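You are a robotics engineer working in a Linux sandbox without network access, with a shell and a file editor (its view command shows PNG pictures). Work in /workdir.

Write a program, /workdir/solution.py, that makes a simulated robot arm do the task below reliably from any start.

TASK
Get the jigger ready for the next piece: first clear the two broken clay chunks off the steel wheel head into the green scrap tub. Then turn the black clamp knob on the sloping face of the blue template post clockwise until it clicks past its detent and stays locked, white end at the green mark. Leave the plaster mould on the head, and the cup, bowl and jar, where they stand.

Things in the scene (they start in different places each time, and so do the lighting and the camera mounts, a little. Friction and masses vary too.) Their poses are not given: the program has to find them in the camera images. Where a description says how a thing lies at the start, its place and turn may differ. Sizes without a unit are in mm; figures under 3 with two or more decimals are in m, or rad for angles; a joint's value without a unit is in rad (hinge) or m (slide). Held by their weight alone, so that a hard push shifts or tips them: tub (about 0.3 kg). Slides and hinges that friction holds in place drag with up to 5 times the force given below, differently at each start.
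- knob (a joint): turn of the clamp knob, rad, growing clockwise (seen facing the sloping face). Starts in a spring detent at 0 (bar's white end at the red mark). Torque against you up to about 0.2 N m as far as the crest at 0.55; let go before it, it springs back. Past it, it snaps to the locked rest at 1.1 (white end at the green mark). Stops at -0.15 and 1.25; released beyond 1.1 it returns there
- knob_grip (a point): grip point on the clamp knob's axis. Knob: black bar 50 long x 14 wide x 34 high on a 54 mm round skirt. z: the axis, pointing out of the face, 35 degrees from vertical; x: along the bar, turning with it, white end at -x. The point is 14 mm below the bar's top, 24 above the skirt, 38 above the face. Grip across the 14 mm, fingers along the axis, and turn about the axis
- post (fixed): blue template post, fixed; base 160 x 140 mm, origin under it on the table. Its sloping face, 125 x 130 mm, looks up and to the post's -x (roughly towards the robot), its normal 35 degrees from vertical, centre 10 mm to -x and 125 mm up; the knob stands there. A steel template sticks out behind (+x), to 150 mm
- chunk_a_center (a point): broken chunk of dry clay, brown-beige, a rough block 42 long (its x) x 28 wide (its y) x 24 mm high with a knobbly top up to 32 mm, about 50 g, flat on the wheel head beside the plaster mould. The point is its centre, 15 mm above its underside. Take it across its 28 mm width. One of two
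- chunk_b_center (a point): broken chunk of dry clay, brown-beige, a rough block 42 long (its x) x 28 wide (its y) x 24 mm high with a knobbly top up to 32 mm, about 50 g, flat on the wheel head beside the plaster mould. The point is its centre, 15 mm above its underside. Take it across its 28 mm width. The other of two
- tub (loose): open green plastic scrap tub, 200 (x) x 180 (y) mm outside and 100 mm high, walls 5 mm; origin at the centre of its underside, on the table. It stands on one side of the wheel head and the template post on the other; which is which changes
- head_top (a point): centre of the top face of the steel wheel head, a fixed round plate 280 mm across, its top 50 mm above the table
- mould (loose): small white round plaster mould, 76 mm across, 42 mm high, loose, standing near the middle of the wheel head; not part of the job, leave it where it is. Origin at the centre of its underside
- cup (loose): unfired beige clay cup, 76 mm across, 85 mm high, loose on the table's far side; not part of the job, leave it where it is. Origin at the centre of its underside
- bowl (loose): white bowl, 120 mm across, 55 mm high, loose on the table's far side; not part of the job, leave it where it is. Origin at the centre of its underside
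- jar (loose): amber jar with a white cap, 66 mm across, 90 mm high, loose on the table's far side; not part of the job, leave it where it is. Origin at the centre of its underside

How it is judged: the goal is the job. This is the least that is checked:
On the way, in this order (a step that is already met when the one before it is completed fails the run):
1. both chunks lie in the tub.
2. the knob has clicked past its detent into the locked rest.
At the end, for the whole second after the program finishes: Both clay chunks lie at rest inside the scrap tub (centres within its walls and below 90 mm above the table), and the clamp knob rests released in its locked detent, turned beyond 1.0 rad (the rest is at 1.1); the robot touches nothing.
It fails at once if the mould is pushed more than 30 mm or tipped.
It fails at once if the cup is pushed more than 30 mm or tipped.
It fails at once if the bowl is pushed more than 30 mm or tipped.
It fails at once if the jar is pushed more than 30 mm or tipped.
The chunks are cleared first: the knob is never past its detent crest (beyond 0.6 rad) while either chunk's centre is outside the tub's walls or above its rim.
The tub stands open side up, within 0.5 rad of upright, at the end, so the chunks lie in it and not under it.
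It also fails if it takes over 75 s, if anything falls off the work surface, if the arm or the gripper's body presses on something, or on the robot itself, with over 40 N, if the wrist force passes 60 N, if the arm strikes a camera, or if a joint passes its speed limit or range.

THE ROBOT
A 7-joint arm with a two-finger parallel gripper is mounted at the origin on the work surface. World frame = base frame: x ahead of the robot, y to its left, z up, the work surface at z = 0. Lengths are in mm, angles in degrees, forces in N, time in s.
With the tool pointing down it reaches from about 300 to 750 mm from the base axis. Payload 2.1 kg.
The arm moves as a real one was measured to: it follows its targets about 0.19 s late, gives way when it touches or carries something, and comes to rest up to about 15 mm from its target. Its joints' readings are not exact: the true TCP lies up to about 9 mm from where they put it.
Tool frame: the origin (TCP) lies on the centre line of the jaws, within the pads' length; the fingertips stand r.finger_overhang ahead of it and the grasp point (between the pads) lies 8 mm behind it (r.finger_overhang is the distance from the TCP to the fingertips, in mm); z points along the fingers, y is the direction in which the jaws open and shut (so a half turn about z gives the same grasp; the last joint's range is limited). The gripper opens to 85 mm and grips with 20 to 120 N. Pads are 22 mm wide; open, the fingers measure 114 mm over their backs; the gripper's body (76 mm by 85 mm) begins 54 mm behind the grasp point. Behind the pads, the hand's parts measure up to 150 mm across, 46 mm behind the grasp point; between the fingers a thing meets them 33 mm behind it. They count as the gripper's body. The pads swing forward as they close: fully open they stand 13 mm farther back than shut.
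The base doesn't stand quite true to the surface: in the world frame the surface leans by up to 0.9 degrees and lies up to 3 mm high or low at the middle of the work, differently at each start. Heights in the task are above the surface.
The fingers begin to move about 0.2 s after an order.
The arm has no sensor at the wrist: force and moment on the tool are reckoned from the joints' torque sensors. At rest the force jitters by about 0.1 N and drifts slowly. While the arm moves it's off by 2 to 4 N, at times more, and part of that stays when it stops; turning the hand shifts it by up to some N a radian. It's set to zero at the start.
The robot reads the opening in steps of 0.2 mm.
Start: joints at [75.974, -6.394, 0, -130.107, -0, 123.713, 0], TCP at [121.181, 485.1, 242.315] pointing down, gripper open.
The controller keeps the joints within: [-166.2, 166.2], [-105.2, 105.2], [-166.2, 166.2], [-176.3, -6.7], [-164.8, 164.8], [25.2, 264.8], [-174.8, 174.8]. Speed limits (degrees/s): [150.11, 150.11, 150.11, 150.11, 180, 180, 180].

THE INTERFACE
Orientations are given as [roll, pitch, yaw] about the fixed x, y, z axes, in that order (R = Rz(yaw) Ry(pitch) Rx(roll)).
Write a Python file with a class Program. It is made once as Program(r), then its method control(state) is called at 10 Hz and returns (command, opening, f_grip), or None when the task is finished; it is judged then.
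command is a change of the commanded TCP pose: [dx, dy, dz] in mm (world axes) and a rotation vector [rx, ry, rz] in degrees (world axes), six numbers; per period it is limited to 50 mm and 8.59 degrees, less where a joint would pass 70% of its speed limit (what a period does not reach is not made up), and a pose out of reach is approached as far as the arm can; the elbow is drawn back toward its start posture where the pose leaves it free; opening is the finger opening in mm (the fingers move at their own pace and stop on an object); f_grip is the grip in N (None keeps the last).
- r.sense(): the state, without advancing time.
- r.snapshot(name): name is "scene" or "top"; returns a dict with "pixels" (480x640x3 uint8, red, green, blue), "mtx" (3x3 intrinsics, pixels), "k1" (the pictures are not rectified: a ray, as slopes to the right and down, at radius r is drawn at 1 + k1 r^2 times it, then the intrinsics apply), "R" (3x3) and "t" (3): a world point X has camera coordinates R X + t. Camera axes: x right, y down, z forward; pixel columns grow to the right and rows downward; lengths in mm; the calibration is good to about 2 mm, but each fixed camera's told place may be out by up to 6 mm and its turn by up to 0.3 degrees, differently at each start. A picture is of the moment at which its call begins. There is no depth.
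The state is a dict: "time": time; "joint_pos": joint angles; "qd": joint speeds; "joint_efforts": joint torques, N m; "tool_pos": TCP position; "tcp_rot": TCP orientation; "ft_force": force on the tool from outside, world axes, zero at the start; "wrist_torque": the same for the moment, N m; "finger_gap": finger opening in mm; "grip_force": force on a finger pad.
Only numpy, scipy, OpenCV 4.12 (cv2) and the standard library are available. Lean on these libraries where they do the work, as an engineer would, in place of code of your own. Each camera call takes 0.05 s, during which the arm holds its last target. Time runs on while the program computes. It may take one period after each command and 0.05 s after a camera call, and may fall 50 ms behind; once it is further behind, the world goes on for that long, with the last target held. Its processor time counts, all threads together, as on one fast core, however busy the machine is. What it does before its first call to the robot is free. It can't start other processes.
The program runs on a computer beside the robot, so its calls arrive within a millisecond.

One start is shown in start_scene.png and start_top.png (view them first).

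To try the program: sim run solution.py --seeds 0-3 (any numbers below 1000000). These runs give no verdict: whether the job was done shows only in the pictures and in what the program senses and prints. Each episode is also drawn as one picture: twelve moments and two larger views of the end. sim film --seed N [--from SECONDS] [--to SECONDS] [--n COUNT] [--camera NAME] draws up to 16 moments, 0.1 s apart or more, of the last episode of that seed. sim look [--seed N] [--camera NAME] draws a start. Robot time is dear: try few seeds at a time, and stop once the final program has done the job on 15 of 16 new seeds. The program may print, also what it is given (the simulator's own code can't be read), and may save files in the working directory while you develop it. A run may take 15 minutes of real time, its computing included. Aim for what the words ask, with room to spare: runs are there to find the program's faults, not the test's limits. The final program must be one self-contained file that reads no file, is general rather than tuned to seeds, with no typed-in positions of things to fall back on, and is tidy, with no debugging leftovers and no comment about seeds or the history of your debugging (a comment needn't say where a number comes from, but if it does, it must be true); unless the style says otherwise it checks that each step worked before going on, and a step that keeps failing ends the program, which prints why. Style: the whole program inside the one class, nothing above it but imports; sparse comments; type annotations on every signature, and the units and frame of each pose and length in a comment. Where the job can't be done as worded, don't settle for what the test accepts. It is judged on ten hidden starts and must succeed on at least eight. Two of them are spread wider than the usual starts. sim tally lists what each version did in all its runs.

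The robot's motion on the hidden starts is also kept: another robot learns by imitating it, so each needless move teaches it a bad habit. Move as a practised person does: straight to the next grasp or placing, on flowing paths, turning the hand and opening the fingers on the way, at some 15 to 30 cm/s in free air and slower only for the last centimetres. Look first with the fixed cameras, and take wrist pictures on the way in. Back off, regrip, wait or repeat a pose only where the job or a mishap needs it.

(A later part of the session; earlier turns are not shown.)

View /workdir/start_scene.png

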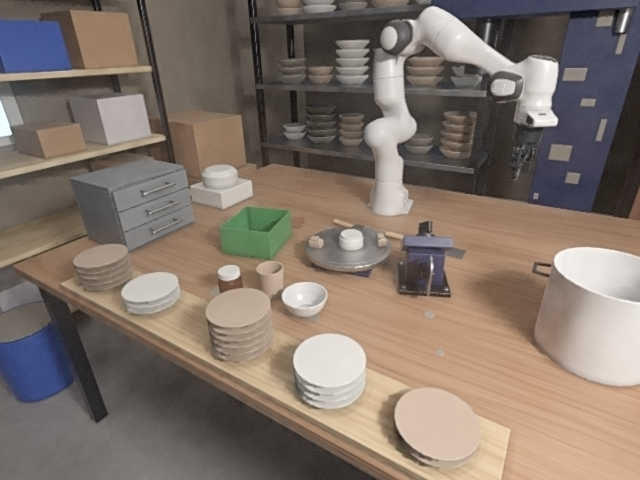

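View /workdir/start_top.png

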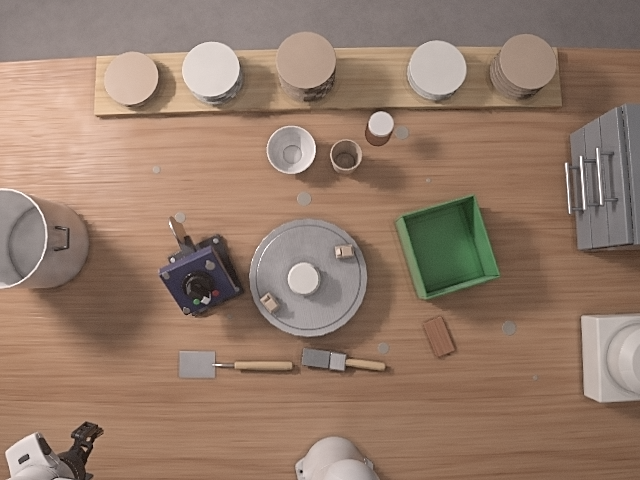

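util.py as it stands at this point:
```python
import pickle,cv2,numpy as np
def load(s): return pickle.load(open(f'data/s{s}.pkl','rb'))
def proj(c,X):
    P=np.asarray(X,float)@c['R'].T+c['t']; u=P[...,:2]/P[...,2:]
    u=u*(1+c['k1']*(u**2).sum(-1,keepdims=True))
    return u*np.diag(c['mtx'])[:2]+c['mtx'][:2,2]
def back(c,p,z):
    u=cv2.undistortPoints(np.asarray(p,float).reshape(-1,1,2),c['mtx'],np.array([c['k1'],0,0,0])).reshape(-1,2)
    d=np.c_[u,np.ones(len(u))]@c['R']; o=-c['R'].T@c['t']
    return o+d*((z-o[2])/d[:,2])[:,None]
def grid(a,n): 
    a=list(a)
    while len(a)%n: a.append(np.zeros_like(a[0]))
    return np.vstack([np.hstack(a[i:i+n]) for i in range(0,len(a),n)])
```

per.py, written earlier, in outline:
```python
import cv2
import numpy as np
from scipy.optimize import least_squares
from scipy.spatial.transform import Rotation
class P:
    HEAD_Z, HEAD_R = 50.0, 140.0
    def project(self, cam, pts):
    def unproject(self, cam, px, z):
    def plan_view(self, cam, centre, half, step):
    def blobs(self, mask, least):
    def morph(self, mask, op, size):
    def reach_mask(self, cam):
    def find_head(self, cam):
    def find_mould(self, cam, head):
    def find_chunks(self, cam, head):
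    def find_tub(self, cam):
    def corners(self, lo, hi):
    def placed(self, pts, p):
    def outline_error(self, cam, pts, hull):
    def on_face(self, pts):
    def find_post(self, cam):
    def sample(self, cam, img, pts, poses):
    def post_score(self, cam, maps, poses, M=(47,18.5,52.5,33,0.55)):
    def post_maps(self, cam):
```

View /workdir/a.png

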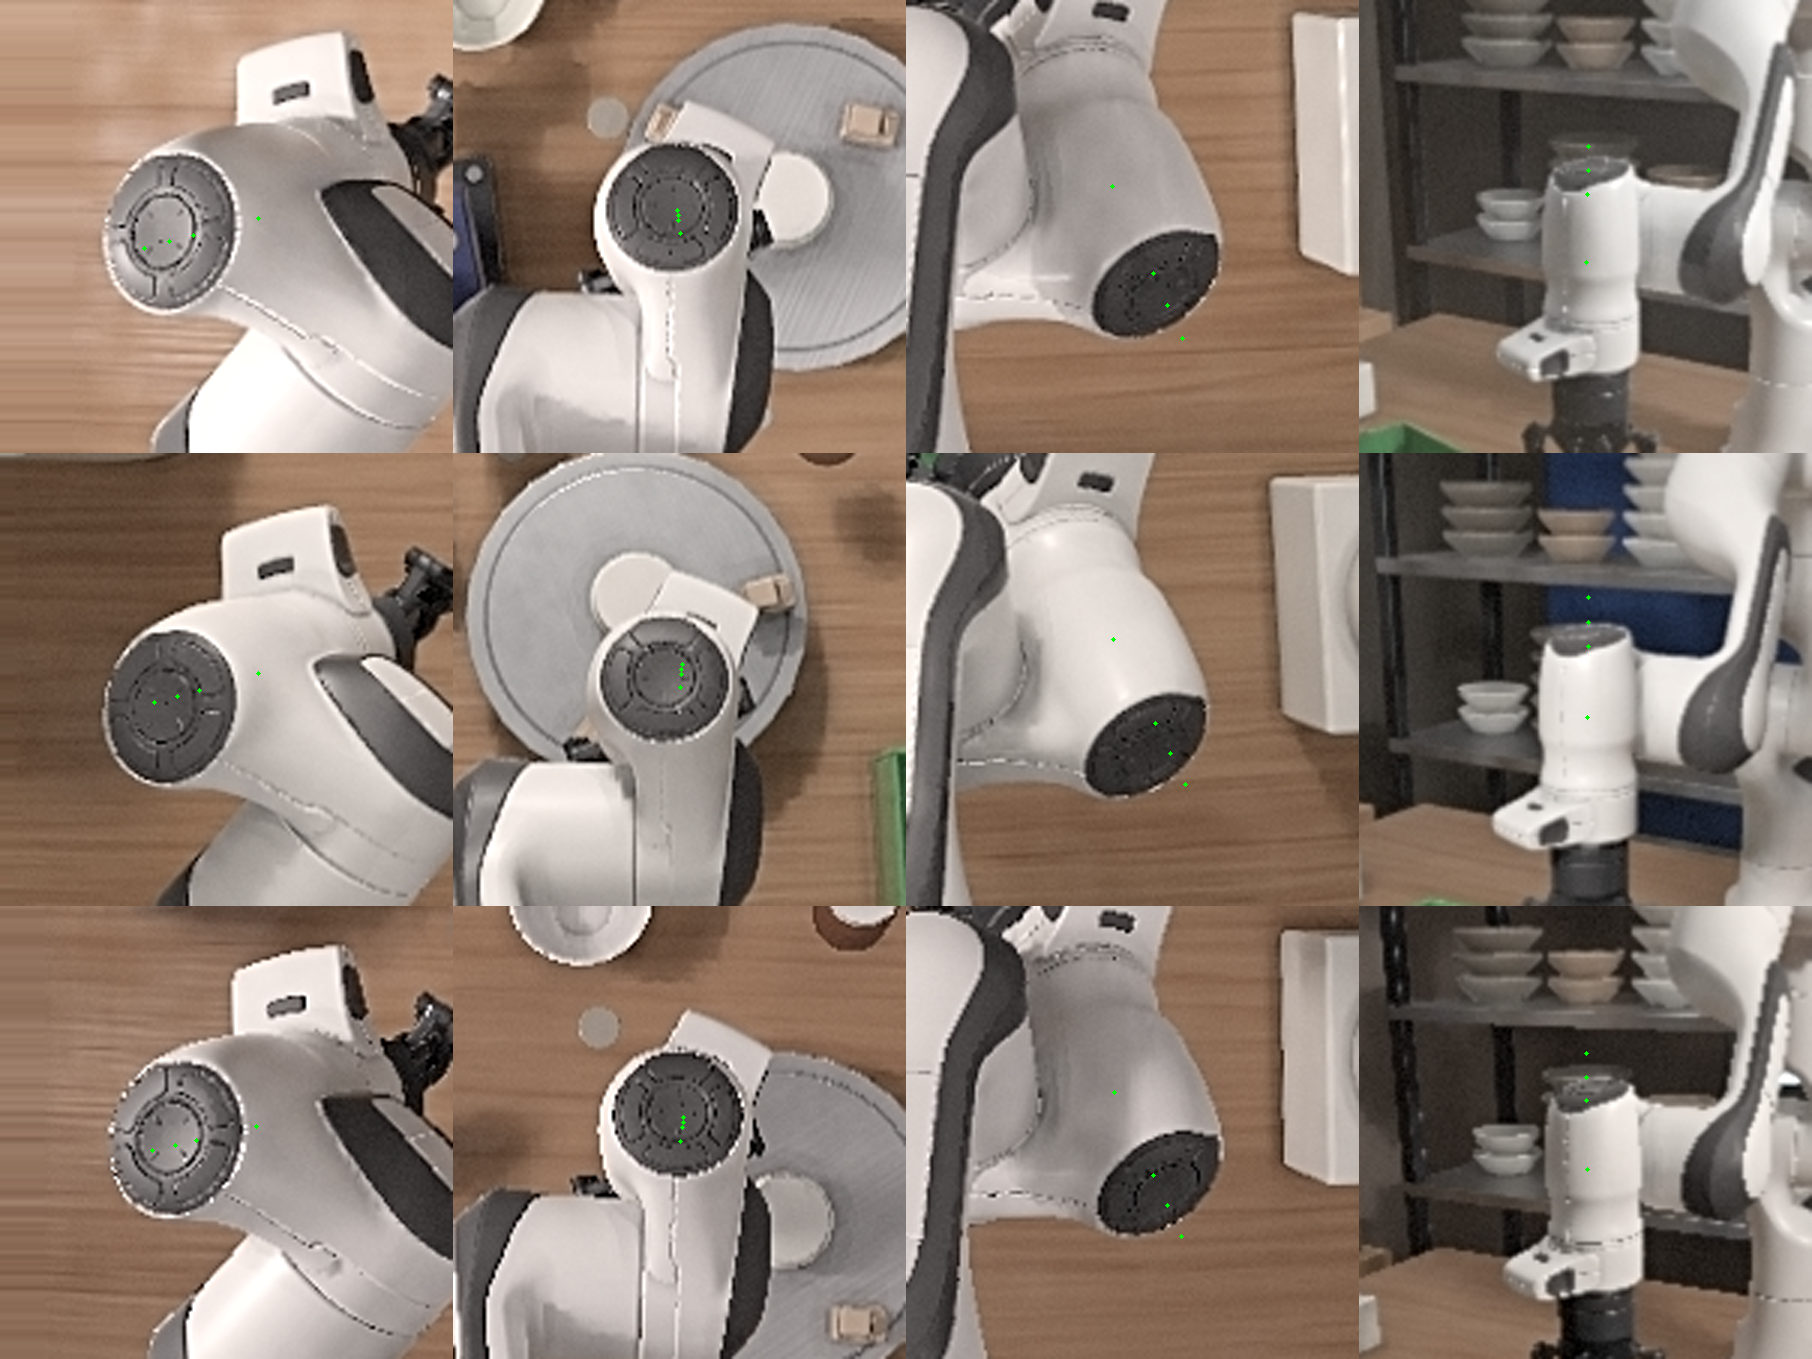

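```bash
cd /workdir; cat > t6.py <<'E'
from util import *
from per import *
from scipy.optimize import minimize
p=P();D=[]
np.set_printoptions(precision=1,suppress=True,linewidth=200)
for k in (58732,282013,73145):
    log,pics=pickle.load(open(f'data/p{k}.pkl','rb'))
    for i in(1,2,3,4,5): D.append(pics[i][:2])
a=np.linspace(0,2*np.pi,40,endpoint=False);U=np.c_[np.cos(a),np.sin(a),0*a]
def ring(st,m,dr):
    R=Rotation.from_euler('xyz',st['tcp_rot'],degrees=True)*Rotation.from_euler('z',-st['joint_pos'][6],degrees=True)
    return R.apply(Rotation.from_euler('y',m[1],degrees=True).apply(U*(m[0]+dr)*[m[2],1,1])+[3,0,-343])+st['tool_pos']
G=[np.log(c['pixels'].astype(np.float32)[...,2]+20) for _,c in D]
def fit(j,m):
    st,c=D[j];best=np.zeros(2)
    for sp in(np.arange(-14,14.1,1),np.arange(-1,1.1,.2)):
        S=best+np.stack(np.meshgrid(sp,sp),-1).reshape(-1,1,2)
        o,i=[cv2.remap(G[j],(p.project(c,ring(st,m,d))+S).astype(np.float32),None,1) for d in(1.8,-1.8)]
        sc=np.clip(o-i,-.6,.6).mean(1);best=S[sc.argmax(),0]
    return sc.max(),best
res=sorted([(np.mean([fit(j,(r,t,e))[0] for j in range(15)]),r,t,e) for r in(31,32,33,34) for t in(-25,-20,-15,-10,15) for e in(.97,1,1.03,1.06)])[::-1];print(res[:5])
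m=res[0][1:];A=[]
for j in range(15):
    sc,b=fit(j,m);print(j,round(sc,2),b);st,c=D[j];q=p.project(c,ring(st,m,0))+b;x,y=q.mean(0).astype(int)
    im=cv2.resize(cv2.getRectSubPix(c['pixels'],(71,71),(float(x),float(y)))[...,::-1],None,fx=5,fy=5,interpolation=cv2.INTER_CUBIC)
    for u in q: cv2.circle(im,((u-[x,y]+35.5)*5).astype(int),1,(0,255,0),-1)
    A.append(im)
cv2.imwrite('a.png',grid(A,5))
E
python3 t6.py
```

View /workdir/a.png

```text
[(np.float32(0.56293625), 34, -10, 1), (np.float32(0.55791014), 34, -15, 1.03), (np.float32(0.5478678), 33, -10, 1.03), (np.float32(0.54505134), 33, -15, 1.06), (np.float32(0.5442185), 34, -15, 1.06)]
0 0.43 [-0.6 -1.6]
1 0.6 [-1.6 -1.4]
2 0.6 [-1.8 -1.2]
3 0.57 [-4.2 -2.8]
4 0.58 [-4.4 -3.2]
5 0.57 [-2.8  5.2]
6 0.59 [-6.   4.2]
7 0.6 [-5.6  4.2]
8 0.58 [-8.2  1.4]
9 0.56 [-8.6  1.4]
10 0.45 [-0.2 -0.2]
11 0.59 [-1.6 -2. ]
12 0.6 [-1.8 -2.2]
13 0.56 [-3.4 -3. ]
14 0.58 [-3.2 -3.8]
```

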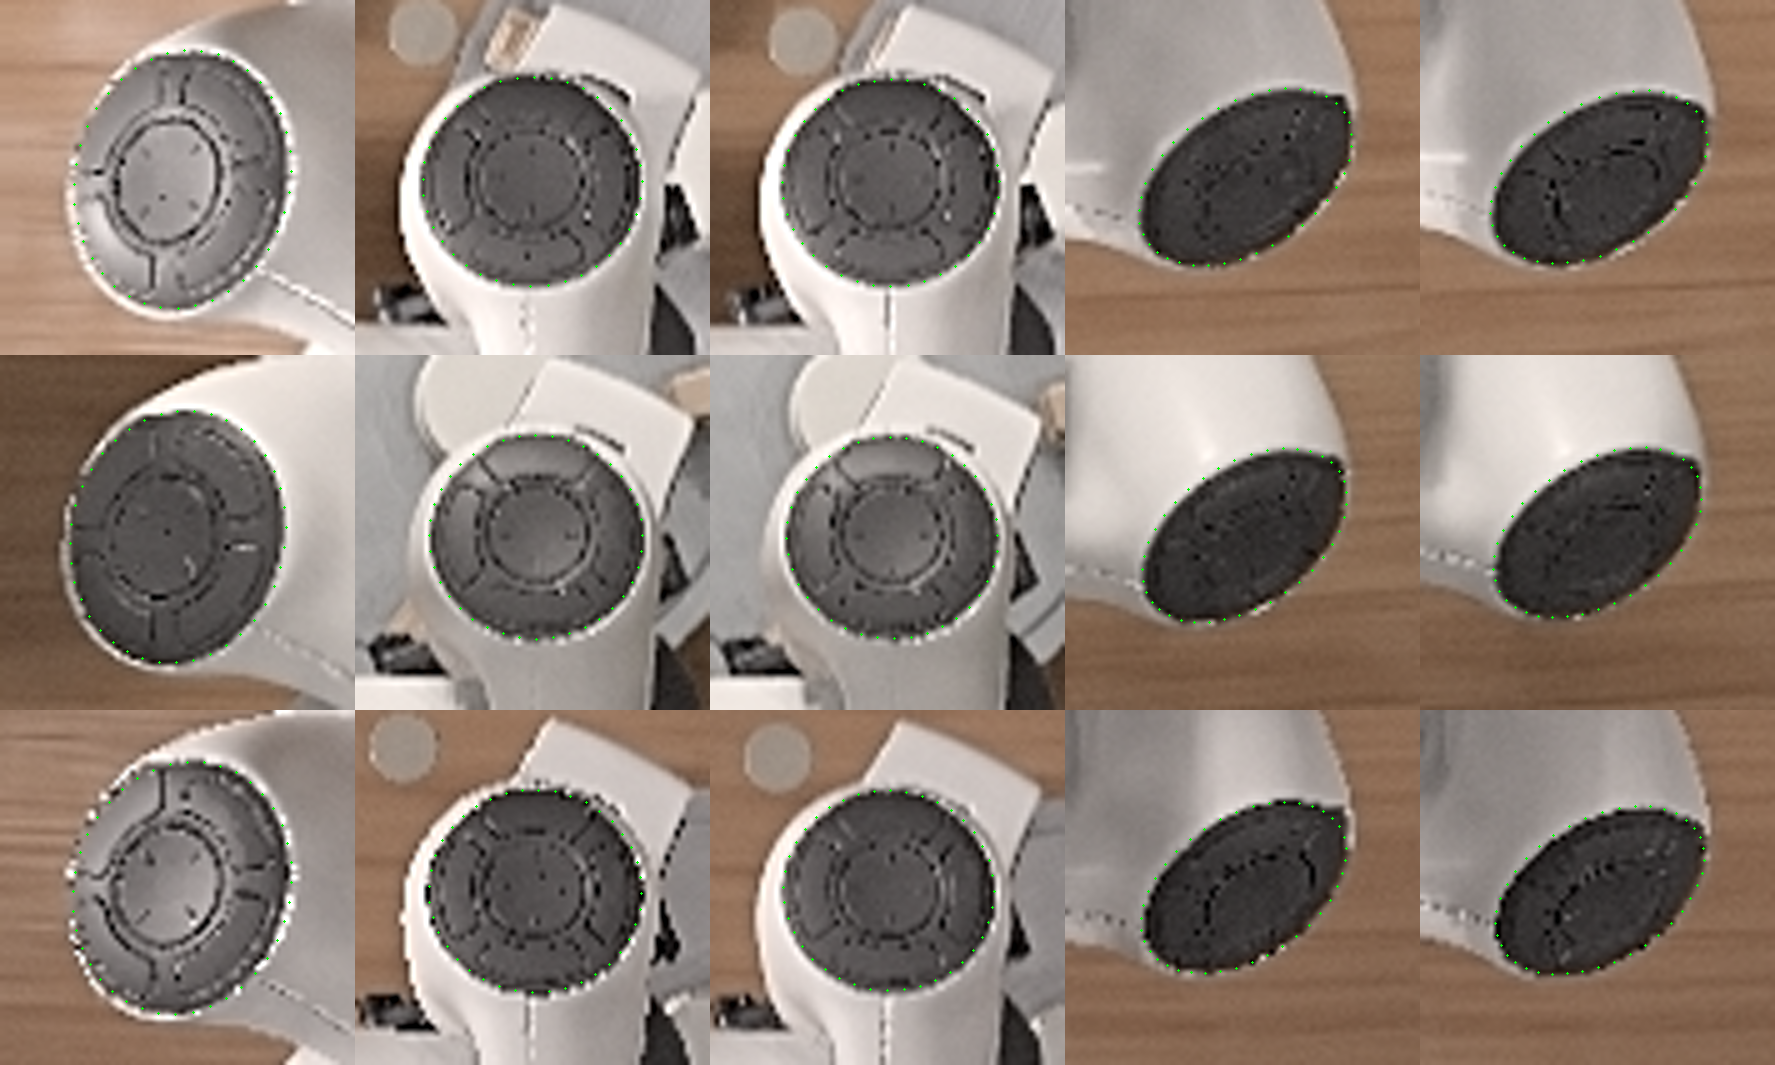

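```bash
cd /workdir; python3 - <<'E'
import pickle,numpy as np
from scipy.optimize import nnls
log,_=pickle.load(open('data/p58732.pkl','rb'))
r=np.array([l[0][:3] for l in log]);m=np.array([l[1]['tool_pos'] for l in log])
A=np.stack([r[7-k:len(r)-k].ravel() for k in range(1,7)],1)-m[7:].ravel()[:,None]
w=nnls(np.r_[A,1e4*np.ones((1,6))],np.r_[np.zeros(len(A)),1e4])[0];print(w,(A@w).std())
E
cat > solution.py <<'E'
from collections import deque
from collections.abc import Callable, Generator

import cv2
import numpy as np
from numpy.typing import ArrayLike
from scipy.optimize import least_squares
from scipy.spatial.transform import Rotation


class Program:
    """Clears two clay chunks into the scrap tub, then locks the clamp knob.

    Lengths are in mm, angles in degrees and forces in N, in the world frame unless noted.
    A pose is the TCP's [x, y, z, tilt_x, tilt_y, yaw]: the tool points down, is turned by yaw
    and is then leaned by the rotation vector (tilt_x, tilt_y, 0).
    A place is a thing's [x, y, yaw] on the table.
    The face frame sits at the centre of the post's sloping face: x uphill, z out of the face.
    """

    DT = 0.1  # s
    ATTEMPTS = 3
    FAST, NEAR, SLOW = 270.0, 170.0, 70.0  # mm/s
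    TURN_RATE = 70.0  # deg/s
    LAG = (0.0, 0.35, 0.45, 0.2)  # the arm's response to its last four targets, newest first
    CONTACT = 9.0  # N

    HEAD_Z, HEAD_RADIUS = 50.0, 140.0  # mm above the table, mm
    PICK_Z, DROP_Z = 68.0, 33.0  # TCP, mm above the table
    CHUNK_OPENING, KNOB_OPENING = 52.0, 46.0  # mm
    FACE_SLOPE = 35.0  # deg from level
    KNOB_SWING = 31.5  # deg about the face's z, from its x to either rest of the bar
    KNOB_TCP_Z = 36.0  # mm, face frame
    # Sections through the half-open hand: z, half size in x, half size in y (mm, tool frame).
    HAND = ((8, 11, 35), (-12, 11, 35), (-28, 14, 42), (-42, 18, 58), (-65, 18, 63),
            (-90, 38, 69), (-120, 42, 45), (-160, 45, 45))

    class Failure(Exception):
        pass

    def __init__(self, r: object) -> None:
        cv2.setNumThreads(1)
        self.hand = np.array([(i * x, j * y, z) for z, x, y in self.HAND
                              for i in (-1, 0, 1) for j in (-1, -0.5, 0, 0.5, 1)])  # mm, tool frame
        self.r = r
        self.state = r.sense()
        self.goal = np.r_[self.state["tool_pos"], 0, 0, self.state["tcp_rot"][2]]  # pose
        self.sent = self.goal.copy()  # pose last commanded
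        self.window = deque([self.goal] * 5, maxlen=5)  # poses, averaged to round the corners
        self.targets = deque([self.goal[:3]] * len(self.LAG), maxlen=len(self.LAG))  # mm, world
        self.offset = np.zeros(6)  # pose of the hand as seen, less its pose by the joints
        self.trim = np.zeros(3)  # mm, world: makes up for the arm's friction and sag
        self.opening, self.grip = 85.0, 30.0  # mm, N
        self.steps = self.job()

    def control(self, state: dict) -> tuple[np.ndarray, float, float] | None:
        self.state = state
        try:
            return next(self.steps, None)
        except self.Failure as why:
            print(f"Stopped: {why}")
            return None

    # ---- The job ----

    def job(self) -> Generator:
        cam = self.r.snapshot("top")
        self.head = self.find_head(cam)
        self.mould = self.find_mould(cam)
        self.tub = self.find_tub(cam)
        self.post = self.find_post(cam)
        chunks = sorted(self.find_chunks(cam), key=self.detour)
        if len(chunks) != 2:
            raise self.Failure(f"saw {len(chunks)} chunks on the wheel head, not 2")
        drop = None
        for chunk in chunks:
            yield from self.pick(chunk)
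            drop = self.drop_pose(drop)
            yield from self.put_down(drop)
        yield from self.lock_knob()
        print("Done: both chunks are in the tub and the knob is locked.")

    def pick(self, chunk: np.ndarray) -> Generator:
        """Takes hold of the chunk at this place."""
        for _ in range(self.ATTEMPTS):
            self.opening = self.CHUNK_OPENING
            grasp = self.grasp_pose(chunk)
            yield from self.travel(grasp, 70)
            self.sight_hand()
            if (yield from self.approach(grasp)) and (yield from self.clamp(20, 47)):
                return
            self.opening = self.CHUNK_OPENING
            yield from self.hold(4)
            yield from self.travel(np.r_[self.tub[:2], 200, 0, 0, self.goal[5]], 0)
            yield from self.hold(7)
            cam = self.r.snapshot("top")
            self.mould = self.find_mould(cam)
            seen = self.find_chunks(cam)
            moved = [np.linalg.norm(place[:2] - chunk[:2]) for place in seen]  # mm
            if min(moved, default=np.inf) > 70:
                raise self.Failure("a chunk was missed and is no longer to be seen")
            chunk = seen[np.argmin(moved)]
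        raise self.Failure("could not grasp a chunk")

    def put_down(self, drop: np.ndarray) -> Generator:
        """Carries the chunk to this pose and lets it go."""
        yield from self.travel(drop, 100)
        yield from self.move(self.backed(drop, 40), self.FAST)
        yield from self.move(drop, self.NEAR)
        yield from self.hold(4)
        self.opening = self.CHUNK_OPENING
        yield from self.hold(3)

    def lock_knob(self) -> Generator:
        start, end = self.knob_pose(self.KNOB_SWING), self.knob_pose(-self.KNOB_SWING - 2)
        for attempt in range(self.ATTEMPTS):
            self.opening, self.grip = self.KNOB_OPENING, 60.0 + 25 * attempt
            yield from self.travel(start, 75)
            if self.count_in_tub(self.sight_hand()) < 2:
                raise self.Failure("the tub does not hold both chunks, so the knob is left alone")
            locked = False
            if (yield from self.approach(start)) and (yield from self.clamp(9, 20)):
                yield from self.move(np.r_[self.goal[:5], end[5]], self.SLOW, free=False)
                for _ in range(15):
                    yield from self.hold(1)
                    locked = self.angle_to(end) < 7 and 9 < self.state["finger_gap"] < 18
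                    if locked:
                        break
            self.opening = self.KNOB_OPENING
            yield from self.hold(3)
            yield from self.move(self.backed(self.goal, 65), self.NEAR)
            if locked:
                yield from self.hold(6)
                return
        raise self.Failure("could not turn the knob into its locked rest")

    # ---- Planning ----

    def detour(self, chunk: np.ndarray) -> float:
        """Path length (mm) added by fetching the chunk at this place first."""
        return np.linalg.norm(chunk[:2] - self.goal[:2]) - np.linalg.norm(chunk[:2] - self.tub[:2])

    def easiest_yaw(self, place: np.ndarray, period: float) -> float:
        """Of the place's yaws, a period (deg) apart, the one needing least turning now and later."""
        bearing = np.degrees(np.arctan2(place[1], place[0]))
        yaws = place[2] + period * np.arange(-6, 7)
        yaws = yaws[np.abs(yaws - bearing) < 145]
        return yaws[np.argmin(np.abs(yaws - self.goal[5]) + 0.6 * np.abs(yaws - self.post[2] - self.KNOB_SWING))]

    def grasp_pose(self, chunk: np.ndarray) -> np.ndarray:
        """The pose across the chunk's width, leaned only as far as its neighbours demand."""
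        yaw = self.easiest_yaw(chunk, 180)
        poses, merits = [], []
        for roll, pitch in self.grid([0, -7, 7, -14, 14], [0, -12, 12, -24, 24]):  # deg, about the chunk's x, y
            tilt = self.placed([roll, pitch, 0], [0, 0, yaw])[:2]
            pose = np.r_[chunk[:2], self.PICK_Z + 0.25 * abs(roll), tilt, yaw]
            room = self.clearance(np.linspace(pose, self.backed(pose, 75), 6))
            if room >= 12 and not poses:
                return pose
            poses.append(pose)
            merits.append(min(room, 12) - 0.3 * abs(roll) - 0.12 * abs(pitch))
        return poses[np.argmax(merits)]

    def drop_pose(self, taken: np.ndarray | None) -> np.ndarray:
        """A pose low in the tub: in its nearer half, or opposite the pose already taken."""
        if taken is None:
            yaw = self.easiest_yaw(self.tub, 90)
            spots = self.placed([[33, 0, 0], [-33, 0, 0]], [*self.tub[:2], yaw])[:, :2]
            spot = spots[np.argmin(np.linalg.norm(spots - self.goal[:2], axis=1))]
        else:
            spot = 2 * self.tub[:2] - taken[:2]
            yaw = self.easiest_yaw(np.r_[spot, taken[5]], 180)
        return np.r_[spot, self.DROP_Z, 0, 0, yaw]

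    def knob_pose(self, bar: float) -> np.ndarray:
        """The pose gripping the bar when it lies at this angle (deg, face frame)."""
        tilt = self.placed([0, -self.FACE_SLOPE, 0], [0, 0, self.post[2]])[:2]
        return np.r_[self.placed(self.on_face([0, 0, self.KNOB_TCP_Z]), self.post), tilt, self.post[2] + bar]

    def clearance(self, poses: np.ndarray) -> float:
        """Least distance (mm) from the hand, at any of the poses, to the post, tub and mould."""
        points = (self.hand @ self.rotation(poses).inv().as_matrix() + poses[:, None, :3]).reshape(-1, 3)
        by_post = self.placed(points - [*self.post[:2], 0], [0, 0, -self.post[2]])  # post frame
        by_face = Rotation.from_euler("y", self.FACE_SLOPE, degrees=True).apply(by_post - self.on_face([0, 0, 0]))
        by_tub = self.placed(points - [*self.tub[:2], 0], [0, 0, -self.tub[2]])  # tub frame
        by_mould = np.c_[np.linalg.norm(points[:, :2] - self.mould[:2], axis=1), points[:, 2]]  # radius, height
        boxes = ((by_face, [0, 0, -12], [63, 65, 12]), (by_face, [0, 0, 26], [27, 27, 26]),  # centre, half size
                 (by_post, [0, 0, 0], [50, 50, 100]), (by_post, [90, 0, 0], [60, 15, 140]),
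                 (by_tub, [0, 0, 0], [100, 90, 100]), (by_mould, [0, 0], [38, self.mould[2]]))
        excess = [np.abs(local - centre) - half for local, centre, half in boxes]
        return min((np.linalg.norm(e.clip(0), axis=1) + e.max(axis=1).clip(max=0)).min() for e in excess)

    # ---- Motion ----

    def travel(self, pose: np.ndarray, standoff: float) -> Generator:
        """Goes by the lowest clear arch to a point at least standoff (mm) back along the pose's axis."""
        for height in range(150, 271, 15):  # mm above the table
            leave, enter = self.raised(self.goal, height), self.raised(self.backed(pose, standoff), height)
            if self.clearance(np.linspace(leave, enter, 16)) > 35:
                break
        yield from self.move(leave, self.FAST)
        yield from self.move(enter, self.FAST)

    def approach(self, pose: np.ndarray) -> Generator:
        """Slides in along the tool axis, stopping on contact; returns whether it got deep enough."""
        yield from self.move(self.backed(pose, 25), self.NEAR)
        axis = self.rotation(pose).apply([0, 0, 1])
        unloaded = self.state["ft_force"]
        for _ in range(22):
            left = (pose - self.goal)[:3] @ axis  # mm along the tool axis
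            self.goal = self.backed(pose, max(left - self.SLOW * self.DT, 0))
            yield self.command(True)
            error = (pose - self.offset)[:3] - self.state["tool_pos"]  # mm, world
            if (unloaded - self.state["ft_force"]) @ axis > self.CONTACT:
                self.goal = self.backed(pose, error @ axis + 6)
                self.window.extend([self.goal - self.offset] * self.window.maxlen)
                return error @ axis < 9
            if np.linalg.norm(error) < 6 and np.linalg.norm(np.cross(error, axis)) < 3:
                break
        return np.linalg.norm(error) < 10

    def clamp(self, least: float, most: float) -> Generator:
        """Shuts the fingers; returns whether they stopped on a thing of a width (mm) in this range."""
        self.opening = 0.0
        for tick in range(15):
            before = self.state["finger_gap"]
            yield self.command(tick < 3)
            if tick >= 3 and abs(before - self.state["finger_gap"]) < 0.7:
                break
        return least < self.state["finger_gap"] < most

    def move(self, pose: np.ndarray, speed: float, free: bool = True) -> Generator:
        """Leads the goal straight to the pose at this speed (mm/s); the next move blends in."""
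        change = pose - self.goal
        seconds = max(np.linalg.norm(change[:3]) / speed, np.linalg.norm(change[3:]) / self.TURN_RATE)
        for goal in np.linspace(self.goal, pose, int(np.ceil(seconds / self.DT)) + 1)[1:]:
            self.goal = goal
            yield self.command(free)

    def hold(self, ticks: int) -> Generator:
        for _ in range(ticks):
            yield self.command(False)

    def command(self, free: bool) -> tuple[np.ndarray, float, float]:
        """One smoothed step toward the goal; in free air the tracking error is trimmed out."""
        if free:
            error = self.LAG @ np.array(self.targets) - self.state["tool_pos"]  # mm, world
            self.trim = (self.trim + 0.2 * error.clip(-8, 8)).clip(-18, 18)
        self.window.append(self.goal - self.offset)
        pose = np.mean(self.window, axis=0)
        self.targets.appendleft(pose[:3].copy())
        pose[:3] += self.trim
        turn = (self.rotation(pose) * self.rotation(self.sent).inv()).as_rotvec(degrees=True)
        step = np.r_[pose[:3] - self.sent[:3], turn]
        self.sent = pose
        return step, self.opening, self.grip

    # ---- Geometry ----

    def rotation(self, pose: np.ndarray) -> Rotation:
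        lean = Rotation.from_rotvec(pose[..., 3:] * [1, 1, 0], degrees=True)
        yaw = Rotation.from_rotvec(pose[..., 3:] * [0, 0, 1], degrees=True)
        return lean * yaw * Rotation.from_euler("x", 180, degrees=True)

    def angle_to(self, pose: np.ndarray) -> float:
        """How far (deg) the hand is from the pose's orientation."""
        actual = Rotation.from_euler("xyz", self.state["tcp_rot"], degrees=True)
        return np.degrees((self.rotation(pose) * actual.inv()).magnitude())

    def backed(self, pose: np.ndarray, distance: float) -> np.ndarray:
        """The pose drawn back along its tool axis by this distance (mm)."""
        return np.r_[pose[:3] - self.rotation(pose).apply([0, 0, distance]), pose[3:]]

    def raised(self, pose: np.ndarray, height: float) -> np.ndarray:
        """The pose drawn back along its tool axis to at least this height (mm above the table)."""
        return self.backed(pose, max(height - pose[2], 0) / np.cos(np.radians(np.hypot(*pose[3:5]))))

    def placed(self, points: ArrayLike, place: ArrayLike) -> np.ndarray:
        """Points (mm) from the frame of a thing at this place to the world frame."""
        x, y, z = np.moveaxis(np.asarray(points, float), -1, 0)
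        x0, y0, yaw = np.moveaxis(np.asarray(place, float), -1, 0)
        cos, sin = np.cos(np.radians(yaw)), np.sin(np.radians(yaw))
        return np.stack(np.broadcast_arrays(x0 + cos * x - sin * y, y0 + sin * x + cos * y, z), axis=-1)

    def on_face(self, points: ArrayLike) -> np.ndarray:
        """Points (mm) from the face frame to the post's frame."""
        return Rotation.from_euler("y", -self.FACE_SLOPE, degrees=True).apply(points) + [-10, 0, 125]

    def grid(self, *axes: ArrayLike) -> np.ndarray:
        return np.stack(np.meshgrid(*axes, indexing="ij"), axis=-1).reshape(-1, len(axes)).astype(float)

    def circle(self, count: int) -> np.ndarray:
        angles = np.linspace(0, 2 * np.pi, count, endpoint=False)
        return np.c_[np.cos(angles), np.sin(angles), np.zeros(count)]

    # ---- Vision ----

    def find_head(self, cam: dict) -> np.ndarray:
        """Centre of the wheel head's top (mm, world): the grey disc within the arm's reach."""
        image, points = self.plan_view(cam, [450, 0, self.HEAD_Z], 500, 4)
        grey = (np.ptp(image, axis=2) < 0.17 * image.max(axis=2)) & (image.max(axis=2) > 60)
        disc = 4 * np.hypot(*np.mgrid[-40:41, -40:41]) < self.HEAD_RADIUS
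        scores = cv2.matchTemplate(grey.astype(np.float32), disc.astype(np.float32), cv2.TM_CCOEFF_NORMED)
        _, score, _, (col, row) = cv2.minMaxLoc(scores)
        if score < 0.5:
            raise self.Failure("cannot see the wheel head")
        return points[row + 40, col + 40]

    def find_mould(self, cam: dict) -> np.ndarray:
        """Centre of the mould's top (mm, world): the bright disc on the head."""
        image, points = self.plan_view(cam, self.head + [0, 0, 42], 95, 1)
        radius = np.hypot(*np.mgrid[-42:43, -42:43])  # mm
        inside, outside = (28 < radius) & (radius < 35), (37 < radius) & (radius < 42)
        rim = (inside / inside.sum() - outside / outside.sum()).astype(np.float32)
        col, row = cv2.minMaxLoc(cv2.matchTemplate(image.mean(axis=2), rim, cv2.TM_CCORR))[3]
        return points[row + 42, col + 42]

    def find_chunks(self, cam: dict) -> list[np.ndarray]:
        """Places of the warm-coloured blocks on the head."""
        top = self.HEAD_Z + 22  # mm above the table
        middle = self.unproject(cam, self.project(cam, self.head), top)[0]
        image, points = self.plan_view(cam, middle, 150, 1)
        red, _, blue = cv2.split(image + 1)
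        warmth = (red - blue) / (red + blue)
        on_head = np.linalg.norm(points - middle, axis=2) < self.HEAD_RADIUS - 6
        smooth = cv2.GaussianBlur(red, (0, 0), 1.2)
        gradient = cv2.Scharr(smooth, -1, 0, 1) + 1j * cv2.Scharr(smooth, -1, 1, 0)
        xy = points[..., 0] + 1j * points[..., 1]
        chunks = []
        for blob in self.blobs(on_head & (warmth > np.median(warmth[on_head]) + 0.055), 9, 450)[:2]:
            centre = xy[blob].mean()
            # The blob tells the long side from the short; the edges give the exact direction.
            rough = np.angle(np.sum((xy[blob] - centre) ** 2)) / 2  # rad
            edges = gradient[on_head & (np.abs(xy - centre) < 27)]
            fine = np.angle(np.sum(np.abs(edges) ** 2 * np.exp(4j * (np.angle(edges) - rough)))) / 4  # rad
            chunks.append(np.array([centre.real, centre.imag, np.degrees(rough + fine)]))
        return chunks

    def find_tub(self, cam: dict) -> np.ndarray:
        """The tub's place, from a box fitted to the green outline."""
        blob = self.largest_in_reach(cam, self.is_green(cam["pixels"]), 1500, "scrap tub")
        hull = cv2.convexHull(cv2.findNonZero(blob.astype(np.uint8)))[:, 0]
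        corners = self.grid([-100, 100], [-90, 90], [0, 100])  # mm, tub frame
        directions = self.circle(48)[:, :2].T

        def misfit(place: np.ndarray) -> np.ndarray:
            drawn = self.project(cam, self.placed(corners, place))
            return (drawn @ directions).max(axis=0) - (hull @ directions).max(axis=0)

        (x, y), _, yaw = cv2.minAreaRect(self.unproject(cam, hull, 100)[:, :2].astype(np.float32))
        fits = [least_squares(misfit, [x, y, yaw + turn], ftol=1e-4) for turn in (0, -90)]
        return fits[np.argmin([fit.cost for fit in fits])].x

    def count_in_tub(self, cam: dict) -> int:
        image, points = self.plan_view(cam, [*self.tub[:2], 28], 130, 1)
        local = self.placed(points - [*self.tub[:2], 0], [0, 0, -self.tub[2]])  # mm, tub frame
        inside = (np.abs(local[..., :2]) < [95, 85]).all(axis=2)
        clay = self.blobs(inside & (image[..., 0] > 0.95 * image[..., 1]), 7, 200)
        return sum(1 if blob.sum() < 1700 else 2 for blob in clay)

    def find_post(self, cam: dict) -> np.ndarray:
        """The post's place, from its face's edges, the two marks and the bar's white end."""
        image = cv2.GaussianBlur(cam["pixels"].astype(np.float32), (0, 0), 0.6)
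        red, green, blue = cv2.split(image)
        blob = self.largest_in_reach(cam, (blue > 1.15 * green) & (blue > 1.03 * red) & (blue > green + 8), 300, "post")
        x, y, _ = self.unproject(cam, np.argwhere(blob).mean(axis=0)[::-1], 125)[0]
        logs = np.log(image + 20)
        tints = np.dstack([blue / 20, logs @ np.float32([[8, -6], [-8, 12], [0, -6]])])  # white, red, green
        spots = cv2.GaussianBlur(tints, (0, 0), 2) - cv2.GaussianBlur(tints, (0, 0), 3.5)
        marks = self.placed([[-18.5, 0, 52.5], [-47.5, 0, 1], [-47.5, 0, 1]],
                            np.outer([1, 1, -1], [0, 0, self.KNOB_SWING]))  # mm, face frame
        outward = self.circle(4)[:, None]
        along = np.cross(outward, [0, 0, 1]) * np.linspace(-0.85, 0.85, 8)[:, None]
        edges = (outward + along) * [62.5, 65, 0]  # mm, face frame
        astride = np.reshape([edges + 2.5 * outward, edges - 2.5 * outward], (-1, 3))

        def merit(places: np.ndarray) -> np.ndarray:
            colours = self.sample(cam, logs, self.placed(self.on_face(astride), places[:, None]))
            sides = colours.reshape(len(places), 2, 4, -1, 3).mean(axis=3)
            marked = self.sample(cam, spots, self.placed(self.on_face(marks), places[:, None]))
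            return np.linalg.norm(sides[:, 0] - sides[:, 1], axis=2).sum(axis=1) + np.trace(marked, axis1=1, axis2=2)

        place, score = self.search(merit, [x, y, 0], [28, 28, 72], 4)
        if score < 2.5:
            raise self.Failure("cannot make out the knob on the post")
        return place

    def sight_hand(self) -> dict:
        """Ties the arm to the top camera by the dark round cap on its wrist; returns the picture."""
        state = self.r.sense()
        cam = self.r.snapshot("top")
        logs = np.log(cam["pixels"][..., 2].astype(np.float32) + 20)
        wrist = (Rotation.from_euler("xyz", state["tcp_rot"], degrees=True)
                 * Rotation.from_euler("z", -state["joint_pos"][6], degrees=True))
        centre = state["tool_pos"] + wrist.apply([3, 0, -338.5])  # mm, world
        spokes = (wrist * Rotation.from_euler("y", -12, degrees=True)).apply(self.circle(40))

        def merit(shifts: np.ndarray) -> np.ndarray:
            outer, inner = (self.sample(cam, logs, centre + radius * spokes + shifts[:, None])
                            for radius in (35.8, 32.2))  # mm, astride the cap's rim
            return (outer - inner).clip(-0.8, 0.8).mean(axis=1)

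        shift, score = self.search(merit, [0, 0, 0], [24, 24, 0], 2)  # mm, world
        if score > 0.25:
            self.offset[:3] = shift
        return cam

    def search(self, merit: Callable, centre: ArrayLike, span: ArrayLike, step: float) -> tuple[np.ndarray, float]:
        """Coarse-to-fine grid search for the highest merit within centre +- span."""
        for _ in range(3):
            trials = centre + self.grid(*(np.arange(-half, half + step / 2, step) for half in span))
            merits = merit(trials)
            centre, span, step = trials[merits.argmax()], np.sign(span) * step, step / 3
        return centre, merits.max()

    def is_green(self, image: np.ndarray) -> np.ndarray:
        return image[..., 1] > 1.08 * np.maximum(image[..., 0], image[..., 2]) + 5

    def largest_in_reach(self, cam: dict, mask: np.ndarray, least: int, name: str) -> np.ndarray:
        limit = (900 * self.circle(60) + [0, 0, 100]).clip([150, -900, 0])  # mm, world
        reach = cv2.fillPoly(np.zeros(mask.shape, np.uint8), [self.project(cam, limit).astype(np.int32)], 1)
        found = self.blobs(cv2.morphologyEx(reach * mask, cv2.MORPH_CLOSE, np.ones((5, 5))), 3, least)
        if not found:
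            raise self.Failure(f"cannot see the {name}")
        return found[0]

    def blobs(self, mask: np.ndarray, width: int, least: int) -> list[np.ndarray]:
        """Masks of the patches of at least this width and area (pixels), largest first."""
        brush = cv2.getStructuringElement(cv2.MORPH_ELLIPSE, (width, width))
        opened = cv2.morphologyEx(mask.astype(np.uint8), cv2.MORPH_OPEN, brush)
        _, labels, stats, _ = cv2.connectedComponentsWithStats(opened)
        areas = stats[1:, cv2.CC_STAT_AREA]
        return [labels == i + 1 for i in np.argsort(-areas) if areas[i] >= least]

    def plan_view(self, cam: dict, centre: ArrayLike, half: float, step: float) -> tuple[np.ndarray, np.ndarray]:
        """The picture resampled on a level square (mm, world; rows along x), and each cell's point."""
        ticks = np.arange(-half, half + step / 2, step)
        points = self.grid(ticks, ticks, [0]).reshape(len(ticks), -1, 3) + centre
        return self.sample(cam, cam["pixels"], points).astype(np.float32), points

    def sample(self, cam: dict, image: np.ndarray, points: np.ndarray) -> np.ndarray:
        """The image's values at a 2-D array of points (mm, world)."""
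        return cv2.remap(image, self.project(cam, points).astype(np.float32), None, cv2.INTER_LINEAR)

    def project(self, cam: dict, points: np.ndarray) -> np.ndarray:
        """Pixels of points (mm, world)."""
        x, y, z = cam["R"] @ points.reshape(-1, 3).T + cam["t"][:, None]
        scale = (1 + cam["k1"] * (x * x + y * y) / (z * z)) / z
        (fx, _, cx), (_, fy, cy), _ = cam["mtx"]
        return np.c_[fx * scale * x + cx, fy * scale * y + cy].reshape(*points.shape[:-1], 2)

    def unproject(self, cam: dict, pixels: ArrayLike, height: float) -> np.ndarray:
        """The points (mm, world) at this height (mm above the table) that the pixels show."""
        pixels = np.array(pixels, float).reshape(-1, 1, 2)
        slopes = cv2.undistortPoints(pixels, cam["mtx"], np.array([cam["k1"], 0, 0, 0]))[:, 0]
        rays = np.c_[slopes, np.ones(len(slopes))] @ cam["R"]
        eye = -cam["R"].T @ cam["t"]
        return eye + rays * (height - eye[2]) / rays[:, 2:]
E
cat > off.py <<'E'
from util import *
from solution import Program
import time,sys
np.set_printoptions(precision=1,suppress=True,linewidth=200)
class R:
    def __init__(s,d): s.d=d
    def sense(s): return dict(tool_pos=np.array([121,485,242.]),tcp_rot=np.array([180,0,76.]))
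    def snapshot(s,n): return s.d[n]
if __name__=='__main__':
  for s in range(24):
    r=R(load(s));p=Program(r);t=time.process_time();p.control(r.sense());t=time.process_time()-t
    o=[]
    for c in p.find_chunks(r.d['top']):
        g=p.grasp_pose(c);u=g*[1,1,1,0,0,1];o.append(np.r_[g[3:],[p.clearance(np.linspace(a,p.backed(a,75),6)) for a in(u,g)]])
    print(s,round(t,2),p.tub,p.post,*o,p.count_in_tub(r.d['top']))
E
OMP_NUM_THREADS=1 python3 off.py
cat > devtail.py <<'E'

import pickle
Base=Program
class Program(Base):
    def __init__(s,r):
        s.log=[];s.pics=[];np.set_printoptions(precision=1,suppress=True,linewidth=200);super().__init__(r)
    def find_head(s,cam):
        s.first=cam;return super().find_head(cam)
    def search(s,*a):
        o=super().search(*a);print('search',o[0],round(float(o[1]),2));return o
    def sight_hand(s):
        st=s.r.sense();c=super().sight_hand();s.pics.append(('sight',st,c,None,s.offset.copy()));return c
    def approach(s,p):
        t=s.state['time'];ok=yield from super().approach(p)
        print('approach',ok,p,'err',(p-s.offset)[:3]-s.state['tool_pos'],'goal',(s.goal-p)[:3],'t',round(t,1),round(s.state['time']-t,1));return ok
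    def clamp(s,a,b):
        f=s.state['ft_force'];ok=yield from super().clamp(a,b);print('clamp',ok,round(s.state['finger_gap'],1),'dF',s.state['ft_force']-f)
        if PICS: s.pics.append(('clamp',s.r.sense(),s.r.snapshot('top'),s.r.snapshot('scene'),s.offset.copy()))
        return ok
    def control(s,st):
        o=super().control(st);g=s.steps;n=[]
        while g is not None and g.gi_frame: n.append(g.gi_code.co_name);g=g.gi_yieldfrom
        s.log.append((st,s.goal-s.offset,s.sent,s.trim,s.LAG@np.array(s.targets),'/'.join(n[1:])))
        if o is None:
            k=int(abs(s.first['t'][0])*1e4);print('KEY',k)
            pickle.dump(dict(log=s.log,pics=s.pics,top=s.first,end=s.r.snapshot('top'),ends=s.r.snapshot('scene'),post=s.post,tub=s.tub,mould=s.mould,head=s.head),open(f'data/k{k}.pkl','wb'))
        return o
E
cat > dev.sh <<'E'
(cat solution.py; echo "PICS=${2:-1}"; cat devtail.py $3) > dev.py
sim run dev.py --seeds $1 | tee d.log
python3 - <<'F'
import re,os
for b in re.split(r'(?m)^seed ',open('d.log').read()):
    k=re.search(r'KEY (\d+)',b)
    if k: os.rename(f'data/k{k[1]}.pkl',f'data/r{b.split(":")[0]}.pkl')
F
E
```

```text
[0.         0.07913508 0.92079264 0.         0.         0.        ] 3.7540366234675377
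0 0.17 [ 481.  -325.3  -17.1] [524.7 219.8   6.2] [ 0.   0.  64.8 46.3 46.3] [ 0.   0.  79.7 17.7 17.7] 0
1 0.1 [ 402.4 -261.     1.1] [584.8 349.3  21.3] [ 0.   0.  52.6 25.2 25.2] [  0.    0.  101.1  50.3  50.3] 0
2 0.12 [ 576.7 -402.4  -12.3] [452.6 335.6 -27.1] [ -6.5   2.7 -22.5   6.6   9.4] [ 0.   0.  91.  21.9 21.9] 0
3 0.13 [ 612.7 -277.     0.3] [467.3 261.8 -29.8] [ 0.   0.  87.6 39.  39. ] [ 0.   0.  83.6 56.6 56.6] 0
4 0.16 [ 527.3 -214.5   -1. ] [483.7 342.6  -2.7] [ -6.7   1.9 -16.2   8.   12. ] [ 0.   0.  11.4 37.1 37.1] 0
5 0.1 [466.7 370.   -9.2] [ 602.  -199.2    6.7] [ 10.    6.7 123.9  10.6  12.8] [  0.    0.  138.6  22.6  22.6] 0
6 0.09 [495.  276.8  12.1] [ 632.  -267.1    1.3] [ 0.   0.  30.9 23.  23. ] [ 0.   0.  53.3 14.6 14.6] 0
7 0.1 [ 509.2 -353.8   -7.6] [610.2 348.   -3.6] [  0.    0.  135.1  19.7  19.7] [  0.    0.  140.5  15.   15. ] 0
8 0.1 [400.4 352.6  -8.3] [ 535.9 -213.2    8.9] [  0.    0.  117.2  35.2  35.2] [  1.4 -11.9   6.7   4.    6.6] 0
9 0.12 [619.  305.4   4.8] [ 527.2 -275.1   38.2] [  0.    0.  143.3  31.7  31.7] [-4.3 -5.5 52.3  6.   7.7] 0
10 0.12 [ 509.4 -306.8   -5.6] [635.  288.4  20.4] [ 0.   0.  61.7 41.8 41.8] [ 0.   0.  32.2 31.5 31.5] 0
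11 0.14 [611.2 281.1   0.6] [ 502.7 -314.4  -30.7] [-8.4 11.1  6.9  2.4  8.7] [ -6.5   2.5 -21.3   6.9   9.8] 0
12 0.12 [ 574.1 -278.5    0.4] [539.7 398.7   8.9] [  1.9  -6.7 105.8   7.   10.4] [  0.    0.  140.1  16.   16. ] 0
13 0.12 [590.8 387.8  15.3] [ 514.  -330.2   -8.4] [  0.    0.  112.7  39.8  39.8] [ 0.   0.  34.9 39.6 39.6] 0
14 0.12 [464.9 383.1 -15.2] [ 477.1 -405.6   15.6] [ 0.   0.  -7.4 46.9 46.9] [ 0.   0.  60.8 19.1 19.1] 0
15 0.14 [561.9 428.2  -7.4] [ 549.1 -350.7   11.1] [ 0.   0.  44.1 14.1 14.1] [ 0.   0.  48.6 19.6 19.6] 0
16 0.14 [ 455.5 -403.5    6.4] [460.4 350.3  -4. ] [ 0.   0.  13.9 36.1 36.1] [ -5.5   4.4 141.5   6.    7.6] 0
17 0.14 [447.4 241.4   3.3] [ 537.3 -352.9   -1.8] [-3.6 11.5 17.3  9.2 13.5] [ 10.4   5.9 119.5   9.1  12. ] 0
18 0.11 [603.7 362.4   8.8] [ 612.5 -303.4  -16.9] [ 0.   0.  80.8 40.  40. ] [ 0.   0.  73.6 40.2 40.2] 0
19 0.11 [417.  345.5  -1.4] [ 540.4 -397.5   -1.8] [ 0.   0.  59.6 31.6 31.6] [ 0.   0.  16.3 12.5 12.5] 0
20 0.11 [469.5 261.4  -7.5] [ 519.3 -331.9    8.9] [ 0.   0.  19.1 51.5 51.5] [  0.    0.  115.6  25.7  25.7] 0
21 0.1 [538.5 270.    6. ] [ 616.2 -341.2  -15.1] [  0.    0.  134.6  23.8  23.8] [  0.    0.  102.5  41.6  41.6] 0
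22 0.1 [523.  395.1  -4.5] [ 591.8 -263.7   -6.2] [ 0.   0.  62.3 47.9 47.9] [ 0.   0.   5.1 21.6 21.6] 0
23 0.1 [ 569.2 -399.8   -5.9] [513.8 295.2 -22.7] [  0.    0.  117.5  27.5  27.5] [ 0.   0.  18.9 51.8 51.8] 0
```

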